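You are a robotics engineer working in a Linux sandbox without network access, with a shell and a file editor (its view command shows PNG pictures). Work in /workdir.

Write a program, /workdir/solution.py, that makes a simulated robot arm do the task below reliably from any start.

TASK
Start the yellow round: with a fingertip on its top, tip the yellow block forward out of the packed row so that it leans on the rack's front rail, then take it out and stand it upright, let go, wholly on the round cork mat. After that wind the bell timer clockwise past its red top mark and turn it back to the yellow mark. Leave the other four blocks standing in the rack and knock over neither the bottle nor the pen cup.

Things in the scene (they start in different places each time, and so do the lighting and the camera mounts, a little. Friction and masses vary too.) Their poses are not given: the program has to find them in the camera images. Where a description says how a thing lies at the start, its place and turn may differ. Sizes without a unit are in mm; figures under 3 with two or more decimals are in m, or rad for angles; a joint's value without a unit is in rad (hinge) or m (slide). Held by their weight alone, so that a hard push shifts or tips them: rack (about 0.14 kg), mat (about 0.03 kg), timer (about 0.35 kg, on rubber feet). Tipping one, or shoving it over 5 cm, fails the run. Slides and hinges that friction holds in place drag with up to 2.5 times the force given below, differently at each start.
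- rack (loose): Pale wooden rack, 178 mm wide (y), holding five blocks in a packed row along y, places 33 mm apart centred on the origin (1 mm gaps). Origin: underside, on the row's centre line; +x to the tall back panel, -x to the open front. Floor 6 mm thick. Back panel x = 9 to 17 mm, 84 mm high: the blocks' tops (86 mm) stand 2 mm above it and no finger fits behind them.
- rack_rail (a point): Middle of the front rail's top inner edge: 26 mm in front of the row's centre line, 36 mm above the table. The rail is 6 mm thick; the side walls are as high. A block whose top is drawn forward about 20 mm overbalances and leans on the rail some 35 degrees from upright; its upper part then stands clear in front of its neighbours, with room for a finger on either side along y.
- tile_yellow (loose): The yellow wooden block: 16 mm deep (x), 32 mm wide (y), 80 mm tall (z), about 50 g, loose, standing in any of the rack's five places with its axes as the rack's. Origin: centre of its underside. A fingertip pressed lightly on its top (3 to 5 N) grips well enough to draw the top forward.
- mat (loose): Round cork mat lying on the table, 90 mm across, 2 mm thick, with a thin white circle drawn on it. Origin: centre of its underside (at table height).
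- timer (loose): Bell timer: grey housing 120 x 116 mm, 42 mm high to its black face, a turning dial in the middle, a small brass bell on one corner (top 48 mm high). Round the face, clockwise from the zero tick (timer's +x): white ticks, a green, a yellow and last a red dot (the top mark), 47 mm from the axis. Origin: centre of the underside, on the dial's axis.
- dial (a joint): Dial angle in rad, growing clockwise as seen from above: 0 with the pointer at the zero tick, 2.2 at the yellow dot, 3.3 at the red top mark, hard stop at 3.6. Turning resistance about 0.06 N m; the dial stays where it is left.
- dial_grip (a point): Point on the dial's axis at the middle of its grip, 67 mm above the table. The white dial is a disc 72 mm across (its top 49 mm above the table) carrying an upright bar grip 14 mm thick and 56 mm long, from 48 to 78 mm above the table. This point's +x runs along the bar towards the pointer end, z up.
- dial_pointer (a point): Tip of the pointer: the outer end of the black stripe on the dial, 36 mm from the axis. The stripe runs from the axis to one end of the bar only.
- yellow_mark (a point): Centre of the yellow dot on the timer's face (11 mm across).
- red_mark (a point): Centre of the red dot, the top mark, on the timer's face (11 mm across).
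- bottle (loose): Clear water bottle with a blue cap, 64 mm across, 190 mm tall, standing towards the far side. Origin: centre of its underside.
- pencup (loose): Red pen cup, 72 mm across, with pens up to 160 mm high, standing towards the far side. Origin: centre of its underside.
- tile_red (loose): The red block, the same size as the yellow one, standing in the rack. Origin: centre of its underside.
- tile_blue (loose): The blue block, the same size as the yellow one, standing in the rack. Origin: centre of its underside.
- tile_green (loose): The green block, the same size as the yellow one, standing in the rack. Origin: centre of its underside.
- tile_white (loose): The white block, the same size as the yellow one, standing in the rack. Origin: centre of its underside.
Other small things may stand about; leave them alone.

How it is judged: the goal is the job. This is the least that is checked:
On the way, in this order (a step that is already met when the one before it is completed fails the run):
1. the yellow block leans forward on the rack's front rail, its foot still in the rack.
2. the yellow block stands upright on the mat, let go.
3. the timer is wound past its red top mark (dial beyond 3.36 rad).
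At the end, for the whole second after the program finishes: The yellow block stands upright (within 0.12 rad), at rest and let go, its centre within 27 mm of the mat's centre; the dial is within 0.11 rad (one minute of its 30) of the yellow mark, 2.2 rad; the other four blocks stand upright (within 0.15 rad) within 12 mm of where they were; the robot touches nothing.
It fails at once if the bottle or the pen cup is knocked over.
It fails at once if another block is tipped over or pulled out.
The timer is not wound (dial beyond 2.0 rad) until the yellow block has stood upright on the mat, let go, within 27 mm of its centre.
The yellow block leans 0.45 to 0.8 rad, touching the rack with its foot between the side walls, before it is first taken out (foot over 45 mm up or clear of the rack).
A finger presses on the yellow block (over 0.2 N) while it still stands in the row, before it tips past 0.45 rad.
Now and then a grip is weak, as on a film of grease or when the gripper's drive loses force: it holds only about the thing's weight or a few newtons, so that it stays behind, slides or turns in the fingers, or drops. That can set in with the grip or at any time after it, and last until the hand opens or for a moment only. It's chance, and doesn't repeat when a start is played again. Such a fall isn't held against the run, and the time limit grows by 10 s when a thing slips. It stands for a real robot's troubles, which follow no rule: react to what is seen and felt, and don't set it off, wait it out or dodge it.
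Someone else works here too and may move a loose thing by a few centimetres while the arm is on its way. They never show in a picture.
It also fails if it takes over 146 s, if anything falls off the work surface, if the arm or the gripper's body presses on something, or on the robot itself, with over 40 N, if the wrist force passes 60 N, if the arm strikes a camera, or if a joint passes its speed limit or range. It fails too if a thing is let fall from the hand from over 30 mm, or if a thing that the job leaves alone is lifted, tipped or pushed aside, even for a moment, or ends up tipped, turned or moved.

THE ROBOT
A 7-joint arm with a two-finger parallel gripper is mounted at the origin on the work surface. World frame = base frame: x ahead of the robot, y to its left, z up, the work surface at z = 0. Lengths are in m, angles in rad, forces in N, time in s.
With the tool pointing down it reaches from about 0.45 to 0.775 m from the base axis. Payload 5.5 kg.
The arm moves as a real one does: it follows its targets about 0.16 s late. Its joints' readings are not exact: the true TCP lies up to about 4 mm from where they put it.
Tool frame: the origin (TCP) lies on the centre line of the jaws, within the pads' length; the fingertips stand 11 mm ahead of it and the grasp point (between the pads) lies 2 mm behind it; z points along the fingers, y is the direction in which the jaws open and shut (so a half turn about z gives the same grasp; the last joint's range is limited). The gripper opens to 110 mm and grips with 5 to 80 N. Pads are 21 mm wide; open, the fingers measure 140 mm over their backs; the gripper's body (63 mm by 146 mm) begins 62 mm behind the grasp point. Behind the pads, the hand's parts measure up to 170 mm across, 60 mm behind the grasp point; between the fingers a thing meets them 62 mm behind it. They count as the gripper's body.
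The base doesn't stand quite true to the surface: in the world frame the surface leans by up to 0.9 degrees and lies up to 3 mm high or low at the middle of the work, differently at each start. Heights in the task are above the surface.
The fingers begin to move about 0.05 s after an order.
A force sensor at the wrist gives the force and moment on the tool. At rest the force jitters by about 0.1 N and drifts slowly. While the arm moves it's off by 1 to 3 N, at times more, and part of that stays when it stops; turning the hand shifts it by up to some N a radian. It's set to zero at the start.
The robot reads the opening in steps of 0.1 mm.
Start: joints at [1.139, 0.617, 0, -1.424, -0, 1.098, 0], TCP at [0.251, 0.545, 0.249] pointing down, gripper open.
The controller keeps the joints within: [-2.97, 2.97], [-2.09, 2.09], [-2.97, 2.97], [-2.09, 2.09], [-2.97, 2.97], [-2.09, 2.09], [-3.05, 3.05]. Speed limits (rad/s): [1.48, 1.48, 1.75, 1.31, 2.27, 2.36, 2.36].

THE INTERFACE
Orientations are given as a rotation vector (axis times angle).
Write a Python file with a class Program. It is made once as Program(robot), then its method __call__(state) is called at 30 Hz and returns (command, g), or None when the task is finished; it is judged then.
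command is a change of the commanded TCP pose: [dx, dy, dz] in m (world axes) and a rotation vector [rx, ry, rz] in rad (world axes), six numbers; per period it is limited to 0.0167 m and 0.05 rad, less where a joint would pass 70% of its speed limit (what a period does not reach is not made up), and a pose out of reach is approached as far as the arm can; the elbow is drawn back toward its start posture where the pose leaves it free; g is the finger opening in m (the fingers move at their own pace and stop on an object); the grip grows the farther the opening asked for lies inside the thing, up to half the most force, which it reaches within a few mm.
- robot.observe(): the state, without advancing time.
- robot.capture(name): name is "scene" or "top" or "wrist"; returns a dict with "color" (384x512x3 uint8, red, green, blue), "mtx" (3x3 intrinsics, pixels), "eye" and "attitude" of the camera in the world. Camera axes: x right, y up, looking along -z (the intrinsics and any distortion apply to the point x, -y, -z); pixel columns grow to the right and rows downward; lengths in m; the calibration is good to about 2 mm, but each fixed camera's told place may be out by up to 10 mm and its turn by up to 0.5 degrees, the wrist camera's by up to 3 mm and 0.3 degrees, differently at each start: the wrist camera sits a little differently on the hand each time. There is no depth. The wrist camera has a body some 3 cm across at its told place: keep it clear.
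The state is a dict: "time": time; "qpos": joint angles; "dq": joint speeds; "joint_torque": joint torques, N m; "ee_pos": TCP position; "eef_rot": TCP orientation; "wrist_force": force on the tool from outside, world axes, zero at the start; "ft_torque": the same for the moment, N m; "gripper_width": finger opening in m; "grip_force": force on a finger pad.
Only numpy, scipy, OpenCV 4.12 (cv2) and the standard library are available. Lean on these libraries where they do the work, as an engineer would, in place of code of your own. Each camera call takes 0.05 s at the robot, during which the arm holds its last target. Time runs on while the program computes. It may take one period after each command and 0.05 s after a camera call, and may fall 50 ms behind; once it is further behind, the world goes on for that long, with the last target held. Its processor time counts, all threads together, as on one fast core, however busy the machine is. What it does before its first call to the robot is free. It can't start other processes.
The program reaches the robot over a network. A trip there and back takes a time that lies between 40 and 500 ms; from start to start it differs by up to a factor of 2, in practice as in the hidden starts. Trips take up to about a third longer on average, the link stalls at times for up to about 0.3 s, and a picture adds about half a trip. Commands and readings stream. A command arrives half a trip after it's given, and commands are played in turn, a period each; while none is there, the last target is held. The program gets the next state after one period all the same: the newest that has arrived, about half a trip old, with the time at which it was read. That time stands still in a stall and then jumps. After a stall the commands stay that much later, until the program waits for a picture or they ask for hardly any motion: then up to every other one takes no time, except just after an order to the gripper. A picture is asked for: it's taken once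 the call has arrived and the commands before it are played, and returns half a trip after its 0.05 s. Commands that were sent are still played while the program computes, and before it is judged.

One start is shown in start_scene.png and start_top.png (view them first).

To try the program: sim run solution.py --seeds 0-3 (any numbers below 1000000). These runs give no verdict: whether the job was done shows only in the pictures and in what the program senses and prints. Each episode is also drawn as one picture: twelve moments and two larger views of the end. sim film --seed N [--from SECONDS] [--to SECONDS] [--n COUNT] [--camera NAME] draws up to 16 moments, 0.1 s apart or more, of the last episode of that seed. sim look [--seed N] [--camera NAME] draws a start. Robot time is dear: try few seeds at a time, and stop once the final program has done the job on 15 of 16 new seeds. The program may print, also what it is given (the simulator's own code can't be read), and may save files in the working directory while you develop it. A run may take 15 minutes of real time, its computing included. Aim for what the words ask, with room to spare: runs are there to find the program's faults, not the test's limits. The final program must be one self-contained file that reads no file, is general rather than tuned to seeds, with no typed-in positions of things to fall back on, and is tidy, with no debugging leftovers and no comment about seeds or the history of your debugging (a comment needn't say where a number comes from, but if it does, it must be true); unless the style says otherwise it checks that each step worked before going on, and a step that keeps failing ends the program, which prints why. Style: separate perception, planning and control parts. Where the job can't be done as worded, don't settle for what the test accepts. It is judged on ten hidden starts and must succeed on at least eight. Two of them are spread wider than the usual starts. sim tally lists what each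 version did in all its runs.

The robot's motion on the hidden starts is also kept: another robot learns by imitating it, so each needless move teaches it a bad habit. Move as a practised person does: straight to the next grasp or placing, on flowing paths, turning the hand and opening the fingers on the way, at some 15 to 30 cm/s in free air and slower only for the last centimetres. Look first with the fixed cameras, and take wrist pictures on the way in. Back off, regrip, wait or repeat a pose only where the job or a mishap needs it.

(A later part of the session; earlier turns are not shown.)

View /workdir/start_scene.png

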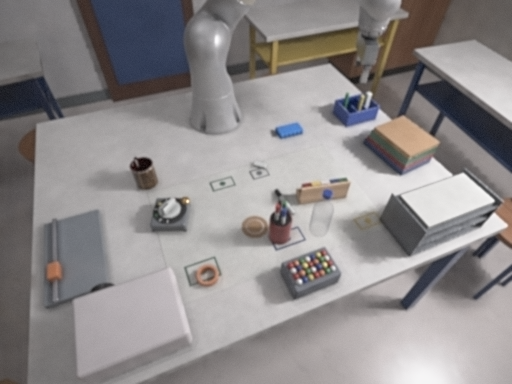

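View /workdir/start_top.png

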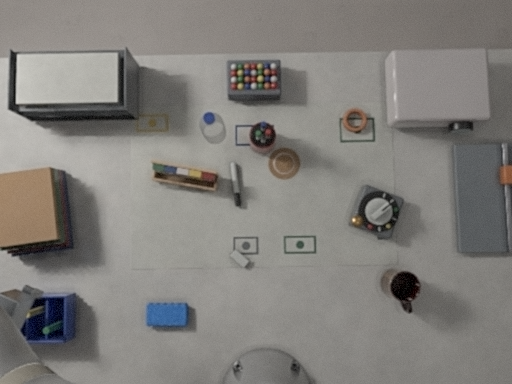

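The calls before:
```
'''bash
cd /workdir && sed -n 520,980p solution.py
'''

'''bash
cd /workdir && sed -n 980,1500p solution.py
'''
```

```text
                                  [(4, sharp), (2, sharp)], solids)
    return Rack(exact, guess.slots) if matches > 55 else None


def row_in_place(view, rack):
    """Whether each coloured block's top is seen where the rack was measured."""
    hits = []
    for colour, y in rack.slots.items():
        points = to_world(rack.frame, [[.0045, y + dy, ROW_TOP] for dy in (-.012, -.006, .006, .012)])
        hits += list(view.sample(view.hue(colour), points[None])[0][view.sees(points)] > .03)
    return len(hits) > 5 and np.mean(hits) > .75


def measure_mat(view, guess, boxes):
    """The exact centre of the mat's underside, or None."""
    rim = circle(MAT_TOP * UP, MAT_RADIUS, 72)
    cork = [(rim, view.share('wood', .25))]
    exact, matches = fit_outlines(view, frame(*guess), np.array([.01, .01, .005, 1e-4, .008, .008]),
                                  [(12, cork), (4, cork), (2, [(rim, view.rgb)])], boxes)
    return origin(exact) if matches > 20 else None


def measure_timer(view, guess):
    """The timer's exact frame and dial angle, or None."""
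    bright = view.rgb.max(2)
    disc = [(circle(DISC_TOP * UP, DISC_RADIUS, 48), bright)]
    bar = guess.boxes()[1:]
    housing, _ = fit_outlines(view, guess.frame, np.array([.01, .01, .005, 1e-4, 1e-3, 1e-3]),
                              [(10, disc), (4, disc)], bar)
    housing = turn_to_marks(view, housing)
    marks = [circle(origin(dot), .0055, 16) for dot in mark_frames(list(DOTS.values()))]
    for tick in mark_frames(TICKS):
        sides = rectangle(-.006, .006, -.0017, .0017, 0, 3) @ tick[:3, :3].T
        marks.append(sides + np.outer([1, 0, 1], origin(tick)))
    face = disc + [(np.vstack(marks), bright)]
    housing, matches = fit_outlines(view, housing, np.array([.003, .003, .003, .05, .001, .001]),
                                    [(4, face), (2, face)], bar)
    if matches < 40:
        return None
    rough = find_pointer(view, housing)
    stripe = [(np.vstack([line([0, y, 0], [.026, y, 0], [.013, 0, 0], 14) for y in (-.0025, .0025)]), -bright)]
    top, matches = fit_outlines(view, housing @ frame(z=BAR_TOP, yaw=-rough),
                                np.array([1e-4, .001, 1e-4, .1, 1e-4, 1e-4]), [(4, stripe), (2, stripe)])
    if matches < 14:
        return None
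    return Timer(housing, rough + wrap(heading(housing) - heading(top) - rough))


def block_silhouette(view, block):
    """The block's edges that part a face turned to the camera from one turned away."""
    eye = to_local(block, view.eye[None])[0]
    edges = []
    for a, b in itertools.combinations(CORNERS, 2):
        faces = a == b
        if faces.sum() == 2 and (a * eye > BLOCK_HALF)[faces].sum() == 1:
            edges.append(line(a * BLOCK_HALF, b * BLOCK_HALF, np.zeros(3), 10))
    return np.vstack(edges)


def resting_spread(block):
    """How far a guess may be off: a block that rests on a face can only slide and turn on it."""
    spread = np.array(LOOSE)
    upright = np.abs(block[2, :3]) > .9998
    if upright.any():
        spread[:3][upright], spread[3:][~upright[::-1]] = .0005, .002
    return spread


def match_block(view, guesses, boxes, spread=None):
    """Fit the block from the guesses that best cover the yellow pixels: (score up to 1, frame).

    The score is half for colour and half for edges, as shadow and glare can spoil either."""
    yellow = view.hue('yellow')
    corners = view.project(to_world(guesses, CORNERS * BLOCK_HALF)).reshape(-1, 2)
    low, high = np.clip([corners.min(0) - 15, corners.max(0) + 15], 0, yellow.shape[::-1]).astype(int)
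    stride = max(2, int(np.sqrt(np.prod(high - low) / 1500)))
    columns, rows = pixels = np.mgrid[low[0]:high[0]:stride, low[1]:high[1]:stride].reshape(2, -1)
    rays = view.rays(pixels.T)
    hidden_from = view.depth(rays, boxes)
    lit = np.clip((view.light[rows, columns] + 1.1) / .5, .2, 1)
    may_be = np.clip((yellow[rows, columns] - .03) / .07, 0, 1) * lit
    must_be = np.clip((yellow[rows, columns] - .1) / .06, 0, 1) * np.isinf(view.depth(rays))

    def overlap(blocks):
        shown = Box(blocks, BLOCK_HALF).hit(view.eye, rays) < hidden_from
        return (shown @ may_be) / (shown @ lit + ~shown @ must_be + 5)

    best = 0., None
    level, overlaps = np.clip(yellow, 0, 2 * YELLOW_LEVEL), overlap(guesses)
    for i in np.argsort(-overlaps)[:3]:
        if overlaps[i] < .25 or best[0] > GOOD_MATCH:
            break
        play = resting_spread(guesses[i]) if spread is None else np.array(spread)
        edges = [(block_silhouette(view, guesses[i]), level)]
        rough, _ = fit_outlines(view, guesses[i], play, [(12, edges), (5, edges)], boxes)
        outline = block_silhouette(view, rough)
        edges = [(outline, view.rgb)]
        exact, matches = fit_outlines(view, rough, play, [(3, edges), (2, edges)], boxes)
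        visible = view.sees(to_world(exact, outline[:, 0]), boxes).sum()
        best = max(best, ((overlap(exact) + matches / (visible + 2)) / 2, exact), key=itemgetter(0))
    return best


def best_match(matches, handicap=.01):
    """The first good one of a run of block matches, or else the best if it is fair, or None.

    Later matches are less likely, and each loses the handicap against the one before."""
    fair = []
    for score, block in matches:
        if score > GOOD_MATCH and not fair:
            return block
        if score > FAIR_MATCH:
            fair.append((score - handicap * len(fair), block))
    return max(fair, key=itemgetter(0))[1] if fair else None


def find_held_block(view, expected):
    """The block's frame in the hand's, allowing that it has slid or turned between the pads."""
    def matches():
        score, block = match_block(view, (view.hand @ expected)[None], (), (.002, .001, .002, .01, .03, .01))
        if block is not None and np.linalg.norm(origin(block) - origin(view.hand @ expected)) < .004:
            yield score, block
        slide, turn = [a.ravel() for a in np.meshgrid(np.arange(0, .03, .006), np.arange(-1.2, 1.21, .1))]
        yield match_block(view, view.hand @ frame(pitch=turn) @ expected @ frame(z=-slide), (), LOOSE)

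    held = best_match(matches(), .1)
    return None if held is None else np.linalg.inv(view.hand) @ held


def find_loose_block(view, scene, expected=None):
    """The yellow block wherever it has come to rest, or None. Likelier places are tried first."""
    boxes = scene.boxes()

    def matches():
        if expected is not None and scene.rack.lean_of(expected) is None:
            yield match_block(view, expected[None], boxes)
        yield match_block(view, scene.rack.yellow_at(np.r_[0, np.arange(LEAN, 1.4, .1)]), boxes, SNUG)
        mask = cv2.morphologyEx(np.uint8(view.hue('yellow') > YELLOW_LEVEL), cv2.MORPH_OPEN, np.ones((3, 3)))
        _, _, stats, centres = cv2.connectedComponentsWithStats(mask)
        areas = stats[:, cv2.CC_STAT_AREA]
        blobs = [i for i in 1 + np.argsort(-areas[1:])[:3] if areas[i] > 150]
        yaws = np.arange(0, 2 * np.pi, np.pi / 12)
        resting = frame(yaw=yaws[:12, None], pitch=[0, np.pi / 2, 0], roll=[0, 0, np.pi / 2]).reshape(-1, 4, 4)
        propped = frame(yaw=yaws[:, None], pitch=[.6, 1.1, 0], roll=[0, 0, .8]).reshape(-1, 4, 4)
        for turns, ground in ((resting, 0), (propped, 0), (resting, FACE_TOP), (resting, ROW_TOP)):
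            half_height = np.abs(turns[:, 2, :3]) @ BLOCK_HALF
            options = [(0., None)]
            for ray in view.rays(centres[blobs]):
                # The blob is the whole block, or only its top if the sides lie in shadow.
                guesses = np.concatenate([
                    moved(turns, view.eye - np.outer(above, UP) + np.outer(
                        (scene.mat[2] + ground + half_height + above - view.eye[2]) / ray[2], ray))
                    for above in (0 * half_height, half_height)])
                if ground:
                    guesses = guesses[np.min([box.distance(origin(guesses)) for box in boxes], 0) < .02]
                if len(guesses):
                    options.append(match_block(view, guesses, boxes))
            yield max(options, key=itemgetter(0))

    return best_match(matches())


def top_end_up(view, block, lost_at):
    """The block's frame with z towards its top end.

    The white spot on its front marks that end. If the spot is hidden, a lying block is taken to
    have landed on its foot and toppled away from where it was lost."""
    face = np.sign(to_local(block, view.eye[None])[0, 0]) * BLOCK_HALF[0]
    ends = to_world(block, [[face, y, end * z] for end in (1, -1) for y in (-.003, .003) for z in (.011, .016)])
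    upper, lower = view.sample(view.hue('yellow'), ends[None]).reshape(2, -1).mean(1)
    if abs(block[2, 2]) > .5:
        upward = block[2, 2]
    elif view.sees(ends).all() and min(upper, lower) < .4 * max(upper, lower):
        upward = lower - upper
    else:
        upward = block[:2, 2] @ (origin(block) - lost_at)[:2]
    return block if upward > 0 else block @ frame(roll=np.pi)


def stands_on_mat(block, mat):
    upright = abs(block[2, 2]) > np.cos(.2)
    return upright and np.linalg.norm(origin(block)[:2] - mat[:2]) < .022


# ============================================================================ planning

SHOULDER, UPPER_ARM, FOREARM, WRIST_TO_TCP = .36, .42, .40, .2725
JOINT_LOW = np.array([-2.8, -2., -1., -2.04, -1.5, .35, -2.9])      # the ranges planned within
JOINT_HIGH = np.array([2.8, 2., 1., -.55, 1.5, 2., 2.9])
JOINT_SPEED = .58 * np.array([1.48, 1.48, 1.75, 1.31, 2.27, 2.36, 2.36])
FAST, NEAR, SLOW, TURN_SPEED = .28, .12, .04, 1.35
WANTED_ROOM = .025
MOST_COST = 25.
POST_TRUST = .6                                 # the share counted of the room beside bottle and cup
FINGER_PLAY = .024                              # opening beyond the width of what is grasped
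HOVER, STAND_HOVER = .045, .04


def joint_angles(hands):
    """Inverse kinematics with the elbow straight above the line from shoulder to wrist."""
    x, y, z = (origin(hands) + WRIST_TO_TCP * hands[:, :3, 2] - SHOULDER * UP).T
    cos_elbow = (x * x + y * y + z * z - UPPER_ARM ** 2 - FOREARM ** 2) / (2 * UPPER_ARM * FOREARM)
    elbow = np.arccos(np.clip(cos_elbow, -1, 1))
    base = np.arctan2(y, x)
    shoulder = (np.arctan2(np.hypot(x, y), z)
                - np.arctan2(FOREARM * np.sin(elbow), UPPER_ARM + FOREARM * np.cos(elbow)))
    forearm = Rotation.from_euler('ZY', np.c_[base, shoulder + elbow])
    wrist = (forearm.inv() * Rotation.from_matrix(hands[:, :3, :3] @ TOOL_TO_HAND)).as_euler('ZYZ')
    return np.c_[base, shoulder, np.zeros_like(base), -elbow, wrist]


def overreach(joints):
    """How far the joints lie outside the planned ranges, in rad."""
    return np.maximum(np.maximum(joints - JOINT_HIGH, JOINT_LOW - joints), 0).sum(-1)


def within_reach(hand):
    """The hand's frame, pitched as little as it takes for the arm to get there."""
    pitches = np.array([0, .1, -.1, .2, -.2, .3, -.3])
    hands = hand @ frame(pitch=pitches)
    return hands[np.argmin(overreach(joint_angles(hands)) + .01 * np.abs(pitches))]


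def effort(joints_a, joints_b):
    """The cost, in seconds, of moving between two postures; twisting the wrist counts extra."""
    change = joints_a - joints_b
    return np.linalg.norm(change / JOINT_SPEED, axis=-1) + .6 * np.abs(change[..., [4, 6]]).sum(-1)


def hand_spheres(opening, held=None):
    """Centres and radii, in the hand's frame, that cover the hand and what it holds."""
    boxes = finger_boxes(np.eye(4), opening) + ([] if held is None else [Box(held, BLOCK_HALF)])
    rows = [[*point, 0] for box in boxes for point in box.surface(.022)]
    side = max(.075, opening / 2 + .03) - .016
    rows += [[x, y, z, .016] for x in (-.017, .017) for y in np.linspace(-side, side, 7) for z in (.078, .11)]
    rows += [[.067, -.013, .126, .022], [0, 0, .15, .055], [0, 0, .21, .06], [0, 0, WRIST_TO_TCP, .085]]
    rows = np.array(rows)
    return rows[:, :3], rows[:, 3]


def clearance(scene, hands, opening, held=None, extra=()):
    """The least room between the hand and the things on the table, for each of the hand frames.

    Only the top camera has placed the bottle and the cup, so room beside them counts for less."""
    centres, radii = hand_spheres(opening, held)
    points = to_world(hands, centres).astype(np.float32)
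    room = (points[..., 2] - scene.mat[2] - radii)[:, radii > 0].min(1)
    posts = [Post(scene.bottle, .032, .145), Post(scene.bottle, .02, .193),
             Post(scene.cup, .036, .11), Post(scene.cup, .033, .163)]
    for solids, reach, trust in ((posts, .28, POST_TRUST), ((*scene.boxes(), *extra), .14, 1)):
        for solid in solids:
            close = solid.distance(origin(hands)) < reach
            room[close] = np.minimum(room[close], trust * (solid.distance(points[close]) - radii).min(1))
    return room


def crowding(room, wanted=WANTED_ROOM):
    """The cost, in seconds, of having less room than wanted."""
    return 3 * (np.maximum(wanted - room, 0) / wanted) ** 2


def plan_route(scene, start, goal, leave, arrive, held=None, extra=()):
    """A curve of waypoints (pose and opening) round the base that keeps clear of things.

    It sets off along the vector `leave` and comes in from the side that `arrive` points to."""
    def polar(p):
        return np.array([np.hypot(p[0], p[1]), np.arctan2(p[1], p[0]), p[2]])

    s = np.linspace(0, 1, 25)[:, None]
    weights = np.hstack([(1 - s) ** 3, 3 * s * (1 - s) ** 2, 3 * s * s * (1 - s), s ** 3])
    controls = np.array([polar(p) for p in (start[:3], start[:3] + leave, goal[:3] + arrive, goal[:3])])
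    rest = start[3:] + (s * s * (3 - 2 * s)) * (goal[3:] - start[3:])
    best = None
    for rise, inward in itertools.product((0, .03, .06, .1, .15), (0, .05, -.04)):
        radius, bearing, z = (weights @ (controls + np.outer([0, 1, 1, 0], [-inward, 0, rise]))).T
        path = np.c_[radius * np.cos(bearing), radius * np.sin(bearing), z, rest]
        detour = 6 * (rise + abs(inward))
        if best is not None and detour > best[0]:
            continue
        hands = frame_of(path)
        room = clearance(scene, hands, max(start[6], goal[6]), held, extra)
        possible = np.interp(s[:, 0], (0, .3, .7, 1), (room[0], .1, .1, room[-1]))       # the ends are given
        wanted = np.clip(possible - .002, .002, WANTED_ROOM)
        cost = detour + crowding(room, wanted).max() + 30 * overreach(joint_angles(hands)).max()
        if best is None or cost < best[0]:
            best = cost, path
    return best[1]


def time_path(waypoints, speeds):
    """Waypoints one period apart along a polyline, within the speed limits, corners rounded."""
    dense, limits = [waypoints[0]], []
    for a, b, speed in zip(waypoints, waypoints[1:], speeds):
        count = 1 + int(max(np.linalg.norm((b - a)[:3]) / .01, np.abs((b - a)[3:6]).max() / .05))
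        dense += list(np.linspace(a, b, count + 1)[1:])
        limits += [speed] * count
    dense = np.array(dense)
    steps = np.diff(dense, axis=0)
    turns = np.diff(np.unwrap(joint_angles(frame_of(dense)), axis=0), axis=0)
    durations = np.max([np.linalg.norm(steps[:, :3], axis=1) / limits,
                        np.linalg.norm(steps[:, 3:6], axis=1) / TURN_SPEED,
                        np.abs(turns / JOINT_SPEED).max(1), np.abs(steps[:, 6]) / .25], 0)
    times = np.r_[0, np.cumsum(durations + 1e-6)]
    window = np.hanning(12)[1:-1]
    ticks = np.arange(2 - len(window), times[-1] / PERIOD + len(window)) * PERIOD
    return np.column_stack([np.convolve(np.interp(ticks, times, column), window / window.sum(), 'valid')
                            for column in dense.T])


# ---- tipping the block

TIP_PITCH, TIP_ROLL, TIP_ANGLE = .06, .08, .36


def plan_tip(scene, lean=0.):
    """Hand frames that keep one corner of the shut fingertips on the top of the tipping block.

    The hand is tilted a little both ways, away from the bottle sideways, so that only this
    corner touches and the rest of the fingertips stays above the neighbouring block. The path
    sinks a little below the top's arc, because the block gives more once it stands on an edge."""
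    rack = scene.rack
    side = np.sign(to_local(rack.frame, scene.bottle[None])[0, 1] - rack.slots['yellow']) or 1.
    corner = np.array([PAD_HALF_WIDTH, -side * FINGER_THICKNESS, FINGERTIP])
    pivot = rack.frame @ frame(-BLOCK_HALF[0], rack.slots['yellow'], RACK_FLOOR)
    spot = pivot @ frame(pitch=-np.asarray(lean)) @ frame(BLOCK_HALF[0], -side * .007, 2 * BLOCK_HALF[2])
    turn = frame(yaw=heading(rack.frame), pitch=TIP_PITCH, roll=side * TIP_ROLL)
    nearest = moved(turn, origin(pivot @ frame(-.04, 0, .1)))
    turn = moved(within_reach(nearest), -origin(nearest))
    sink = np.multiply.outer(np.interp(lean, (0, .06, TIP_ANGLE), (0, .0002, .0005)), UP)
    return moved(np.broadcast_to(turn, spot.shape), origin(spot) - turn[:3, :3] @ corner - sink)


# ---- carrying the block

@dataclass
class Grasp:
    hand: np.ndarray
    held: np.ndarray            # the block in the hand's frame, its z towards its top end
    width: float
    laid: np.ndarray = None     # the hand's frame on the mat, if the block is only to be laid there

    @property
    def opening(self):
        return self.width + FINGER_PLAY

    @property
    def hover(self):
        return self.hand @ frame(z=HOVER)


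def plan_stand(scene, held, opening, joints):
    """The hand frame that stands the held block on the mat, and its cost from a posture."""
    tilt = np.linalg.inv(held)
    yaws = np.arange(-np.pi, np.pi, .13)
    hands = frame(*(scene.mat + (MAT_TOP + BLOCK_HALF[2]) * UP), yaws) @ tilt
    there = joint_angles(hands)
    backed_off = hands @ frame(z=HOVER)
    strain = sum(overreach(q) for q in (there, joint_angles(moved(hands, STAND_HOVER * UP)), joint_angles(backed_off)))
    onward = joint_angles(plan_dial_grasp(scene.timer, WOUND).hover[None])
    cost = effort(there, joints) + .5 * effort(there, onward) + 100 * strain + 8 * np.maximum(.6 - hands[:, 2, 2], 0)
    order = np.argsort(cost)[:32]
    room = clearance(scene, hands[order], opening)
    cost = cost[order] + crowding(room) + MOST_COST * (room < 0)
    return hands[order[cost.argmin()]], cost.min()


def grasp_options(scene, block, joints):
    """The reachable grasps on the block, easiest first, as (cost, grasp, posture)."""
    depths = (.016,) if block[2, 2] > .5 else (.026, .042, .06)
    side, tilt, depth = [a.ravel() for a in np.meshgrid(np.arange(4) * np.pi / 2, np.arange(-2, 2.01, .1), depths)]
    blocks = block @ frame(yaw=side)
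    hands = blocks @ frame(z=BLOCK_HALF[2] - depth, pitch=tilt) @ frame(z=-GRASP_POINT)
    narrow = np.abs(np.sin(side)) > .5
    tips = [[x, y, FINGERTIP] for x in (-PAD_HALF_WIDTH, PAD_HALF_WIDTH) for y in (-.04, .04)]
    ground = max(to_world(block, CORNERS * BLOCK_HALF)[:, 2].min(), scene.mat[2] - .001)
    rise = np.maximum(ground + .004 - to_world(hands, tips)[..., 2].min(1), 0)
    hands = moved(hands, np.outer(rise, UP))
    postures = joint_angles(hands)
    strain = overreach(postures) + sum(
        overreach(joint_angles(h)) for h in (hands @ frame(z=HOVER), moved(hands, way_out(scene, block))))
    end_on = tilt < -.05        # the camera would see too little of the block to tell its tilt
    costs = effort(postures, joints) + 100 * strain + 2 * narrow + 3 * end_on + tilt ** 2 + 100 * (depth - depths[0])
    usable = (hands[:, 2, 2] > .45) & (np.abs(hands[:, 2, 1]) < .35) & (rise < .016) & (strain < .1)
    for i in np.flatnonzero(usable)[np.argsort(costs[usable])]:
        grasp = Grasp(hands[i], np.linalg.inv(hands[i]) @ blocks[i], 2 * BLOCK_HALF[0 if narrow[i] else 1])
        room = clearance(scene, hands[i] @ frame(z=np.linspace(0, HOVER, 3)), grasp.opening).min()
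        if room > 0 and origin(grasp.held)[2] + np.abs(grasp.held[2, :3]) @ BLOCK_HALF < FINGER_ROOT - .01:
            yield costs[i] + crowding(room, .01), grasp, postures[i]


def plan_grasp(scene, block, joints):
    """The grasp from which the arm best stands the block on the mat, its z axis up, or None."""
    best = MOST_COST, None
    for cost, grasp, posture in grasp_options(scene, block, joints):
        if cost > best[0] + 2:
            break
        if cost + 1 < best[0] and grasp.held[2, 2] > .5:
            cost += plan_stand(scene, grasp.held, grasp.opening, posture)[1]
            best = min(best, (cost, grasp), key=itemgetter(0))
    return best[1]


def plan_turn_round(scene, block, joints):
    """For a block that can't be stood up from where it lies: a grasp that lays it on the mat,
    turned so that it can be from there, or None."""
    height = MAT_TOP + np.abs(block[2, :3]) @ BLOCK_HALF
    turns = sorted(np.arange(-np.pi, np.pi, np.pi / 6), key=abs)
    laid = moved(frame(yaw=turns) @ moved(block, -origin(block)), scene.mat + height * UP)
    options = sorted(grasp_options(scene, block, joints), key=lambda option: option[0] - 20 * option[1].hand[2, 2])
    for place in laid:
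        for _, grasp, _ in options[:12]:
            grasp.laid = place @ np.linalg.inv(block) @ grasp.hand
            posture = joint_angles(grasp.laid[None])[0]
            if not overreach(posture) and clearance(scene, grasp.laid[None], grasp.opening)[0] > .003:
                if plan_grasp(scene, place, posture) is not None:
                    return grasp
                break
    return None


def plan_mat_view(hand):
    """Where to look at the mat on the way to `hand`: straight above that, unless the camera would
    then look past the mat, in which case the hand is held vertical."""
    x, y, z, yaw, pitch, _ = pose_of(hand)
    if pitch > -.15:
        return moved(hand, STAND_HOVER * UP)
    outward = max(1, .44 / np.hypot(x, y))
    return frame(outward * x, outward * y, z + 2 * STAND_HOVER, yaw)


def plan_search(scene, place, before, joints):
    """Hand frames and openings from which to look for a block that was lost near `place`."""
    left_in_rack = scene.rack.lean_of(before) is not None and np.linalg.norm(place - origin(before)) < .05
    grasp = plan_grasp(scene, before, joints) if left_in_rack else None
    if grasp is not None:
        yield grasp.hover, grasp.opening
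    bearing = np.arctan2(place[1], place[0])
    radius = np.clip(np.hypot(place[0], place[1]) - .02, .45, .68)
    for height, aside in ((.17, 0), (.28, 0), (.28, .35), (.28, -.35)):
        above = frame(yaw=bearing + aside) @ frame(radius, 0, height)
        while clearance(scene, above[None], .09)[0] < .015:
            above = moved(above, .02 * UP)
        yield above, .09


def way_out(scene, block):
    """The straight lift that frees the block: forward and up over the rail, or just up."""
    if scene.rack.lean_of(block) is None:
        return .03 * UP
    return scene.rack.frame[:3, :3] @ [-.026, 0, .056]


# ---- turning the dial

WOUND, WOUND_ENOUGH, SET = 3.48, 3.41, DOTS['yellow']
DIAL_GRIP_HEIGHT = .069


def plan_dial_grasp(timer, target, yaw_now=None):
    """A grasp on the bar from which the last joint can turn it to `target` and on to the mark.
```

```text

    The jaws take the bar by its sides if the joint's range allows, and else by its ends."""
    centre = to_world(timer.frame, [[0, 0, DIAL_GRIP_HEIGHT]])[0]
    bearing = np.arctan2(centre[1], centre[0])
    quarter = np.array([0, 1, -1, 2])
    yaws = bearing + wrap(timer.bar_heading() + quarter * np.pi / 2 - bearing)
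    last_joint = bearing - yaws[:, None] + [0, target - timer.dial, SET - timer.dial]
    cost = 100 * np.maximum(np.abs(last_joint).max(1) - JOINT_HIGH[6], 0) + np.array([0, 1.5, 1.5, 4])
    cost += np.abs(yaws - (bearing if yaw_now is None else yaw_now)) * (.3 if yaw_now is None else 2)
    best = cost.argmin()
    hand = frame(*centre, yaws[best])
    return Grasp(hand, None, BAR_LENGTH if quarter[best] % 2 else BAR_THICKNESS)


# ============================================================================ control

TRIES = 4
LEAST_LEAN = .45
PRESS, CONTACT_STIFFNESS = 4., 15000.           # N on the block's top, and N/m of that contact
FORCE_DRIFT = 3.5                               # N that the wrist sensor may read without contact
BLOCK_SQUEEZE, DIAL_SQUEEZE = .002, .008        # how far inside the thing the opening is asked for
DIAL_PRESS, DIAL_STIFFNESS = 9., 25000.         # bearing down keeps the timer's feet from slipping
DIAL_BACKLASH = .02                             # the dial trails the hand by about this


def waypoint(hand, opening):
    return np.r_[pose_of(hand), opening]


def raised(point, height):
    return point + height * np.eye(7)[2]


class Slip(Exception):
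    """The block isn't where the hand should have brought it; it was last near `place`."""

    def __init__(self, message, place):
        super().__init__(message)
        self.place = place


class Arm:
    """Plays paths on the robot. Its motions are generators that yield one command a period."""

    def __init__(self, robot):
        self.robot = robot
        self.state = robot.observe()
        self.target = waypoint(self.hand, self.width)
        self.delay = .5                     # from giving a command to seeing its effect
        self.picture_times = []
        self.last_gripping = self.hand      # where the pads last felt something

    def update(self, state):
        self.state = state
        if state['grip_force'] > 0:
            self.last_gripping = self.hand

    @property
    def hand(self):
        hand = frame(*self.state['ee_pos'])
        hand[:3, :3] = Rotation.from_rotvec(self.state['eef_rot']).as_matrix() @ TOOL_TO_HAND
        return hand

    @property
    def width(self):
        return self.state['gripper_width']

    @property
    def joints(self):
        return joint_angles(frame_of(self.target)[None])[0]

    def is_empty(self, width):
        """Whether the fingers have closed past the width of the block that they were holding."""
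        return self.width < width - .7 * BLOCK_SQUEEZE and self.state['grip_force'] < .5

    def capture(self, camera):
        """Take a picture, and learn the link's delay from how long that takes."""
        before = self.state['time']
        shot = self.robot.capture(camera)
        self.update(self.robot.observe())
        self.picture_times.append(self.state['time'] - before)
        self.delay = np.clip(.17 + np.median(self.picture_times[:2]) / 1.5, .25, .9)
        return shot

    def command(self, target):
        turn = Rotation.from_euler('ZYX', target[3:6]) * Rotation.from_euler('ZYX', self.target[3:6]).inv()
        change = np.r_[target[:3] - self.target[:3], turn.as_rotvec()]
        self.target = np.array(target)
        return change, float(target[6])

    def hold(self, seconds, until=lambda: False):
        for _ in range(round(seconds / PERIOD)):
            if until():
                return True
            yield self.command(self.target)
        return until()

    def move(self, *legs, alarm=lambda: False, rise=lambda: 0.):
        """Flow through legs of (waypoints, speed). On an alarm, brake and return False.

        `rise` gives a speed, asked for anew each period, at which the rest of the path is lifted."""
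        points, speeds = [self.target], []
        for leg, speed in legs:
            for point in np.atleast_2d(leg):
                points.append(point)
                speeds.append(speed)
        path = time_path(points, speeds)
        for i, point in enumerate(path):
            if alarm():
                for at in np.minimum(i - 1 + np.cumsum(np.linspace(.85, .15, 6)), len(path) - 1):
                    yield self.command(np.array([np.interp(at, range(len(path)), column) for column in path.T]))
                return False
            path[:, 2] += rise() * PERIOD
            yield self.command(point)
        return True

    def catch_up(self):
        """Wait until the arm is at its target; if it comes to rest short of it, go on from there."""
        def arrived():
            distance, angle = separation(frame_of(self.target), self.hand)
            return distance < .001 and angle < .01

        if not (yield from self.hold(.6, arrived)):
            yaw = self.target[3]
            self.target[:6] = pose_of(self.hand)
            self.target[3] = yaw + wrap(self.target[3] - yaw)

    def touch_down(self, felt, depth, overshoot):
        """Creep down by up to `depth` until `felt`, so slowly that the news comes within `overshoot`."""
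        step = overshoot / self.delay * PERIOD
        for _ in range(round(depth / step)):
            if felt():
                break
            yield self.command(raised(self.target, -step))

    def set_fingers(self, opening):
        start = self.target[6]
        for value in np.linspace(start, opening, 2 + int(abs(opening - start) / (.15 * PERIOD)))[1:]:
            yield self.command(np.r_[self.target[:6], value])

    def grip(self, width, squeeze):
        """Close on something of this width; True once it is felt firmly between the pads."""
        yield from self.hold(.1)
        yield from self.set_fingers(width - squeeze)
        return (yield from self.hold(self.delay + .5,
                                     lambda: self.state['grip_force'] > 5 and abs(self.width - width) < .003))


class Program:
    def __init__(self, robot):
        self.arm = Arm(robot)
        self.camera = self.scene = None
        self.unloaded = 0.      # the vertical wrist force before the dial was gripped
        self.commands = self.run()

    def __call__(self, state):
        self.arm.update(state)
        return next(self.commands, None)

    def run(self):
        try:
            self.look_around()
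            block = yield from self.tip_block()
            block = yield from self.move_block(block)
            yield from self.set_timer(block)
            self.report('done')
        except Failure as failure:
            self.report(f'stopped: {failure}')

    def report(self, message):
        print(f"{self.arm.state['time']:5.1f} s  {message}")

    # ---- looking and travelling

    def look_around(self):
        arm = self.arm
        for _ in range(TRIES):
            self.scene, missing = survey(View(arm.capture('top')))
            if not missing:
                break
        else:
            raise Failure(f"the top camera doesn't show: {', '.join(missing)}")
        self.camera = WristCamera(arm.capture('wrist'), arm.hand, arm.width)

    def look(self):
        view = self.camera.view(self.arm.capture('wrist'), self.arm.width)
        yield from self.arm.catch_up()
        return view

    def route(self, hand, opening, start=None, leave=0 * UP, arrive=0 * UP, held=None, extra=()):
        """A leg through free air to a hand frame."""
        start = self.arm.target if start is None else start
        return plan_route(self.scene, start, waypoint(hand, opening), leave, arrive, held, extra)[1:], FAST

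    # ---- step 1: tip the block onto the rail

    def sight_rack(self):
        """Go above the yellow block and measure the rack from there."""
        scene = self.scene
        for attempt in range(TRIES):
            above = frame(*origin(scene.rack.frame), heading(scene.rack.frame)) @ frame(
                -.022, .01 + .45 * scene.rack.slots['yellow'], .14 + .03 * attempt)
            yield from self.arm.move(self.route(within_reach(above), 0., arrive=.02 * UP))
            view = yield from self.look()
            rough = find_rack(view, (origin(scene.rack.yellow_at(0))[:2], NEARBY))
            exact = rough and measure_rack(view, rough)
            scene.rack = exact or rough or scene.rack
            if exact:
                scene.mat[2] = exact.frame[2, 3]
                return
        raise Failure("the wrist camera can't make out the rack")

    def press_on_block(self):
        """Set the fingertip on the yellow block. Returns how far the hand is above its planned
        height when it presses lightly, or None if the fingertip isn't on that block."""
        arm, scene = self.arm, self.scene
        hand = plan_tip(scene)
        resting = arm.state['wrist_force'][2]

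        def force():
            return max(2 * arm.state['grip_force'], arm.state['wrist_force'][2] - resting - FORCE_DRIFT)

        contact = waypoint(hand, 0.)
        yield from arm.move((raised(contact, .012), NEAR), (raised(contact, .0013), SLOW))
        yield from arm.touch_down(lambda: force() > .3, .006, .00065)
        view = yield from self.look()
        if force() < .3 or not row_in_place(view, scene.rack):
            return None
        return arm.target[2] + (force() - PRESS) / CONTACT_STIFFNESS - hand[2, 3]

    def tip_block(self):
        """Draw the block's top forward until it leans on the rail; returns its frame."""
        arm, scene = self.arm, self.scene
        for _ in range(TRIES):
            yield from self.sight_rack()
            height = yield from self.press_on_block()
            if height is None:
                self.report("the fingertip didn't come down on the yellow block")
                yield from arm.move((raised(arm.target, .02), NEAR))
                continue
            arc = moved(plan_tip(scene, np.linspace(0, TIP_ANGLE, 10)), height * UP)
            clear = moved(arc[-1], scene.rack.frame[:3, :3] @ [-.01, 0, .014])
            leaning = scene.rack.yellow_at(LEAN)
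            grasp = self.choose_grasp(leaning)
            yield from arm.move(([waypoint(hand, 0.) for hand in arc], .03), (waypoint(clear, 0.), SLOW),
                                (waypoint(grasp.hover, grasp.opening), NEAR))
            block = find_loose_block((yield from self.look()), scene)
            if block is None:
                block = yield from self.search_block(origin(leaning), leaning)
            lean = scene.rack.lean_of(block)
            if lean is None:
                raise Failure('the yellow block is not in the rack after tipping it')
            if lean > LEAST_LEAN:
                self.report(f'the yellow block leans {lean:.2f} rad on the rail')
                return block
            self.report("the yellow block didn't tip")
        raise Failure("the yellow block won't tip")

    # ---- step 2: stand the block on the mat

    def move_block(self, block):
        """Bring the block to the mat, picking it up again if it slips; returns its frame."""
        for _ in range(TRIES + 2):
            try:
                block, grasp = yield from self.pick_up(block)
                block = yield from (self.stand_up if grasp.laid is None else self.lay_down)(block, grasp)
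            except Slip as slip:
                self.report(slip)
                block = yield from self.search_block(slip.place, block)
            if stands_on_mat(block, self.scene.mat):
                self.report(f'the yellow block stands {1e3 * np.linalg.norm((origin(block) - self.scene.mat)[:2]):.0f}'
                            " mm from the mat's centre")
                return block
            lean = self.scene.rack.lean_of(block)
            if lean is not None and lean < LEAST_LEAN:
                block = yield from self.tip_block()
        raise Failure("the yellow block won't stand on the mat")

    def choose_grasp(self, block):
        scene, joints = self.scene, self.arm.joints
        grasp = plan_grasp(scene, block, joints) or plan_turn_round(scene, block, joints)
        if grasp is None:
            raise Failure('there is no room to grasp the yellow block')
        return grasp

    def pick_up(self, block):
        """Take hold of the block, with a look from just above unless the hand is there already."""
        arm, scene = self.arm, self.scene
        grasp = self.choose_grasp(block)
        for _ in range(2):
            distance, angle = separation(frame_of(arm.target), grasp.hover)
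            if distance < .025 and angle < .35:
                break
            yield from arm.move(self.route(grasp.hover, grasp.opening, leave=.02 * UP, arrive=.03 * grasp.hand[:3, 2],
                                           extra=[Box(block, BLOCK_HALF)]))
            seen = find_loose_block((yield from self.look()), scene, block)
            if seen is None:
                raise Slip('the yellow block has shifted', origin(block))
            block = seen if seen[:3, 2] @ block[:3, 2] > 0 else seen @ frame(roll=np.pi)
            grasp = self.choose_grasp(block)
        yield from arm.move((waypoint(grasp.hand @ frame(z=.03), grasp.opening), NEAR),
                            (waypoint(grasp.hand, grasp.opening), NEAR))
        for _ in range(2):
            if (yield from arm.grip(grasp.width, BLOCK_SQUEEZE)):
                return block, grasp
            self.report('the grip on the block is not firm')
            yield from arm.set_fingers(grasp.opening)
            yield from arm.hold(.2)
        yield from arm.move((waypoint(grasp.hover, grasp.opening), NEAR))
        raise Slip('the fingers missed the yellow block', origin(block))

    def check_held(self, grasp):
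        arm = self.arm
        if arm.is_empty(grasp.width):
            raise Slip('the yellow block slipped out of the fingers', origin(arm.last_gripping @ grasp.held))

    def carry(self, grasp, *legs):
        """Move with the block in hand, stopping if it leaves the pads."""
        yield from self.arm.move(*legs, alarm=lambda: self.arm.is_empty(grasp.width))
        self.check_held(grasp)

    def update_mat(self, view, block):
        """Measure the mat, which the block may partly hide; False if it isn't in view."""
        scene = self.scene
        rough = find_mat(view, (scene.mat[:2], NEARBY), scene.rack)
        hiding = scene.boxes() + [Box(block, BLOCK_HALF + .001)]
        exact = None if rough is None else measure_mat(view, rough + scene.mat[2] * UP, hiding)
        scene.mat = scene.mat if exact is None else exact
        return exact is not None

    def lift_to(self, hand, block, grasp):
        """Take the block from where it lies and carry it to a hand frame."""
        shut, lift = self.arm.target[6], way_out(self.scene, block)
        free = waypoint(moved(grasp.hand, lift), shut)
        yield from self.carry(grasp, (free, NEAR), self.route(hand, shut, free, .7 * lift, .03 * UP, grasp.held))

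    def lay_down(self, block, grasp):
        """Lay the block on the mat, turned round for a better grasp; returns its frame."""
        arm, scene = self.arm, self.scene
        self.report('turning the yellow block round before standing it up')
        shut, before = arm.target[6], scene.mat
        yield from self.lift_to(moved(grasp.laid, 2 * STAND_HOVER * UP), block, grasp)
        view = yield from self.look()
        self.update_mat(view, view.hand @ grasp.held)
        hand = moved(grasp.laid, scene.mat - before + .002 * UP)
        yield from self.carry(grasp, (waypoint(moved(hand, .015 * UP), shut), NEAR), (waypoint(hand, shut), SLOW))
        yield from arm.hold(.2)
        yield from arm.set_fingers(grasp.opening)
        yield from arm.move((waypoint(moved(hand, HOVER * UP), grasp.opening), NEAR))
        return moved(hand @ grasp.held, -.002 * UP)

    def stand_up(self, block, grasp):
        """Carry the block to the mat, set it down and let go; returns its frame as seen then."""
        arm, scene = self.arm, self.scene
        shut = arm.target[6]
        hand, _ = plan_stand(scene, grasp.held, grasp.opening, arm.joints)
        yield from self.lift_to(plan_mat_view(hand), block, grasp)

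        found = False
        for _ in range(TRIES + 1):
            view = yield from self.look()
            self.check_held(grasp)
            held = find_held_block(view, grasp.held)
            grasp.held = grasp.held if held is None else held
            found = found or self.update_mat(view, view.hand @ grasp.held)
            hand, _ = plan_stand(scene, grasp.held, grasp.opening, arm.joints)
            if found and (view.hand @ grasp.held)[2, 2] > np.cos(.12):
                break
            self.report('the yellow block has yet to be turned upright' if found else "the mat isn't in view")
            goal = moved(hand, STAND_HOVER * UP) if found else moved(plan_mat_view(hand), .06 * UP)
            yield from self.carry(grasp, self.route(goal, shut, held=grasp.held))
        else:
            raise Failure("the yellow block can't be brought upright over the mat")

        # If the picture didn't show how the block sits in the hand, feel for the mat from higher up.
        gap = .015 if held is None else .001
        resting = arm.state['wrist_force'][2]
        above, _ = self.route(moved(hand, (gap + .01) * UP), shut, arrive=.005 * UP, held=grasp.held)
        yield from self.carry(grasp, (above, NEAR), (waypoint(moved(hand, gap * UP), shut), SLOW))
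        yield from arm.touch_down(lambda: arm.state['wrist_force'][2] - resting > FORCE_DRIFT, gap + .0008, .001)
        yield from arm.set_fingers(grasp.opening)
        yield from arm.hold(.15)
        expected = frame_of(arm.target) @ grasp.held
        view = yield from self.look()
        block = best_match([match_block(view, expected[None], scene.boxes(), LOOSE)])
        self.update_mat(view, expected)
        if block is None or not stands_on_mat(block, scene.mat):
            yield from arm.move((waypoint(frame_of(arm.target) @ frame(z=HOVER), grasp.opening), NEAR))
            raise Slip("the yellow block isn't standing on the mat", origin(expected))
        return block

    def search_block(self, place, before):
        """Look for the block round the place where it was lost, given where it lay before.

        Returns its frame, z towards its top end."""
        arm, scene = self.arm, self.scene
        for above, opening in plan_search(scene, place, before, arm.joints):
            yield from arm.move(self.route(above, opening, leave=.01 * UP, extra=[Box(before, BLOCK_HALF)]))
            view = yield from self.look()
            block = find_loose_block(view, scene)
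            if block is not None:
                self.update_mat(view, block)
                return top_end_up(view, block, place)
        raise Failure("the yellow block can't be found")

    # ---- step 3: wind the timer and turn it back

    def read_timer(self, search=False):
        """Measure the timer from where the hand is; False if it can't be made out."""
        arm, scene = self.arm, self.scene
        view = yield from self.look()
        guess = find_timer(view, (origin(scene.timer.frame)[:2], NEARBY)) if search else scene.timer
        exact = guess and measure_timer(view, guess)
        if exact and arm.state['grip_force'] > 5:
            exact.dial += wrap(heading(view.hand) - arm.target[3])      # the hand was still turning
        scene.timer = exact or guess or scene.timer
        return exact is not None

    def sight_timer(self, target, block):
        """Back off from whatever is between the fingers, go above the dial and measure it."""
        arm, scene = self.arm, self.scene
        for attempt in range(TRIES):
            grasp = plan_dial_grasp(scene.timer, target)
            here = frame_of(arm.target)
            free = np.r_[origin(here @ frame(z=.035)), arm.target[3:]]
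            above = grasp.hand @ frame(-.005, 0, .055 + .03 * attempt)
            yield from arm.move((free, NEAR), self.route(above, grasp.opening, free, .04 * here[:3, 2], .02 * UP,
                                                         extra=[Box(block, BLOCK_HALF)]))
            if (yield from self.read_timer(search=True)):
                return
        raise Failure("the wrist camera can't make out the timer")

    def grip_dial(self, target):
        """Come down on the bar and take it; returns the grasp, or None if the grip isn't firm."""
        arm = self.arm
        self.unloaded = arm.state['wrist_force'][2]
        grasp = plan_dial_grasp(self.scene.timer, target, arm.target[3])
        goal = waypoint(grasp.hand, grasp.opening)
        over = raised(goal, .028)
        if arm.target[2] > over[2]:
            points = [over, goal]
        elif abs(goal[3] - arm.target[3]) > .3:         # beside the bar, but at the wrong angle to it
            points = [raised(arm.target, over[2] + .005 - arm.target[2]), raised(over, .005), goal]
        else:
            points = [goal]
        yield from arm.move((points, NEAR))
        if not (yield from arm.grip(grasp.width, DIAL_SQUEEZE)):
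            return None
        yield arm.command(raised(arm.target, -.7 * DIAL_PRESS / DIAL_STIFFNESS))
        return grasp

    def turn_dial(self, grasp, target):
        """Turn the gripped dial to an angle; False if the bar forces the fingers apart."""
        arm, timer = self.arm, self.scene.timer
        goal = arm.target.copy()
        goal[3] -= target - timer.dial + DIAL_BACKLASH * np.sign(target - timer.dial)

        def ease():
            excess = arm.state['wrist_force'][2] - self.unloaded - DIAL_PRESS
            return .5 * excess / DIAL_STIFFNESS / arm.delay

        held = yield from arm.move((goal, NEAR), alarm=lambda: abs(arm.width - grasp.width) > .004, rise=ease)
        timer.dial = target - (arm.target[3] - goal[3])
        return held

    def wind(self, grasp):
        """Turn the gripped dial until it is seen past the red mark; False if that needs a new grip."""
        scene = self.scene
        for _ in range(2):
            if not ((yield from self.turn_dial(grasp, WOUND)) and (yield from self.read_timer())):
                return False
            self.report(f'the timer is wound to {scene.timer.dial:.2f} rad')
            if scene.timer.dial > WOUND_ENOUGH:
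                return True
            if self.arm.joints[6] + WOUND - scene.timer.dial > JOINT_HIGH[6]:
                break
        return False

    def set_timer(self, block):
        """Wind and set the timer, gripping anew while the dial, let go, isn't at the yellow mark."""
        arm, scene = self.arm, self.scene
        wound = False
        yield from self.sight_timer(WOUND, block)
        for _ in range(TRIES + 2):
            grasp = yield from self.grip_dial(SET if wound else WOUND)
            if grasp is not None and not wound:
                wound = yield from self.wind(grasp)
            square = grasp is not None and wound and (yield from self.turn_dial(grasp, SET))
            # Unless the bar is known to lie square between the pads, open beyond its length.
            yield from arm.set_fingers(grasp.opening if square else BAR_LENGTH + FINGER_PLAY)
            yield from arm.hold(.1)
            if not (yield from self.read_timer()):
                yield from self.sight_timer(SET if wound else WOUND, block)
            self.report(f'the dial is at {scene.timer.dial:.2f} rad')
            wound = wound or scene.timer.dial > WOUND_ENOUGH
            if wound and abs(scene.timer.dial - SET) < .06:
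                yield from arm.move((raised(arm.target, .045), NEAR))
                return
        raise Failure("the timer's dial won't turn as it should")
```

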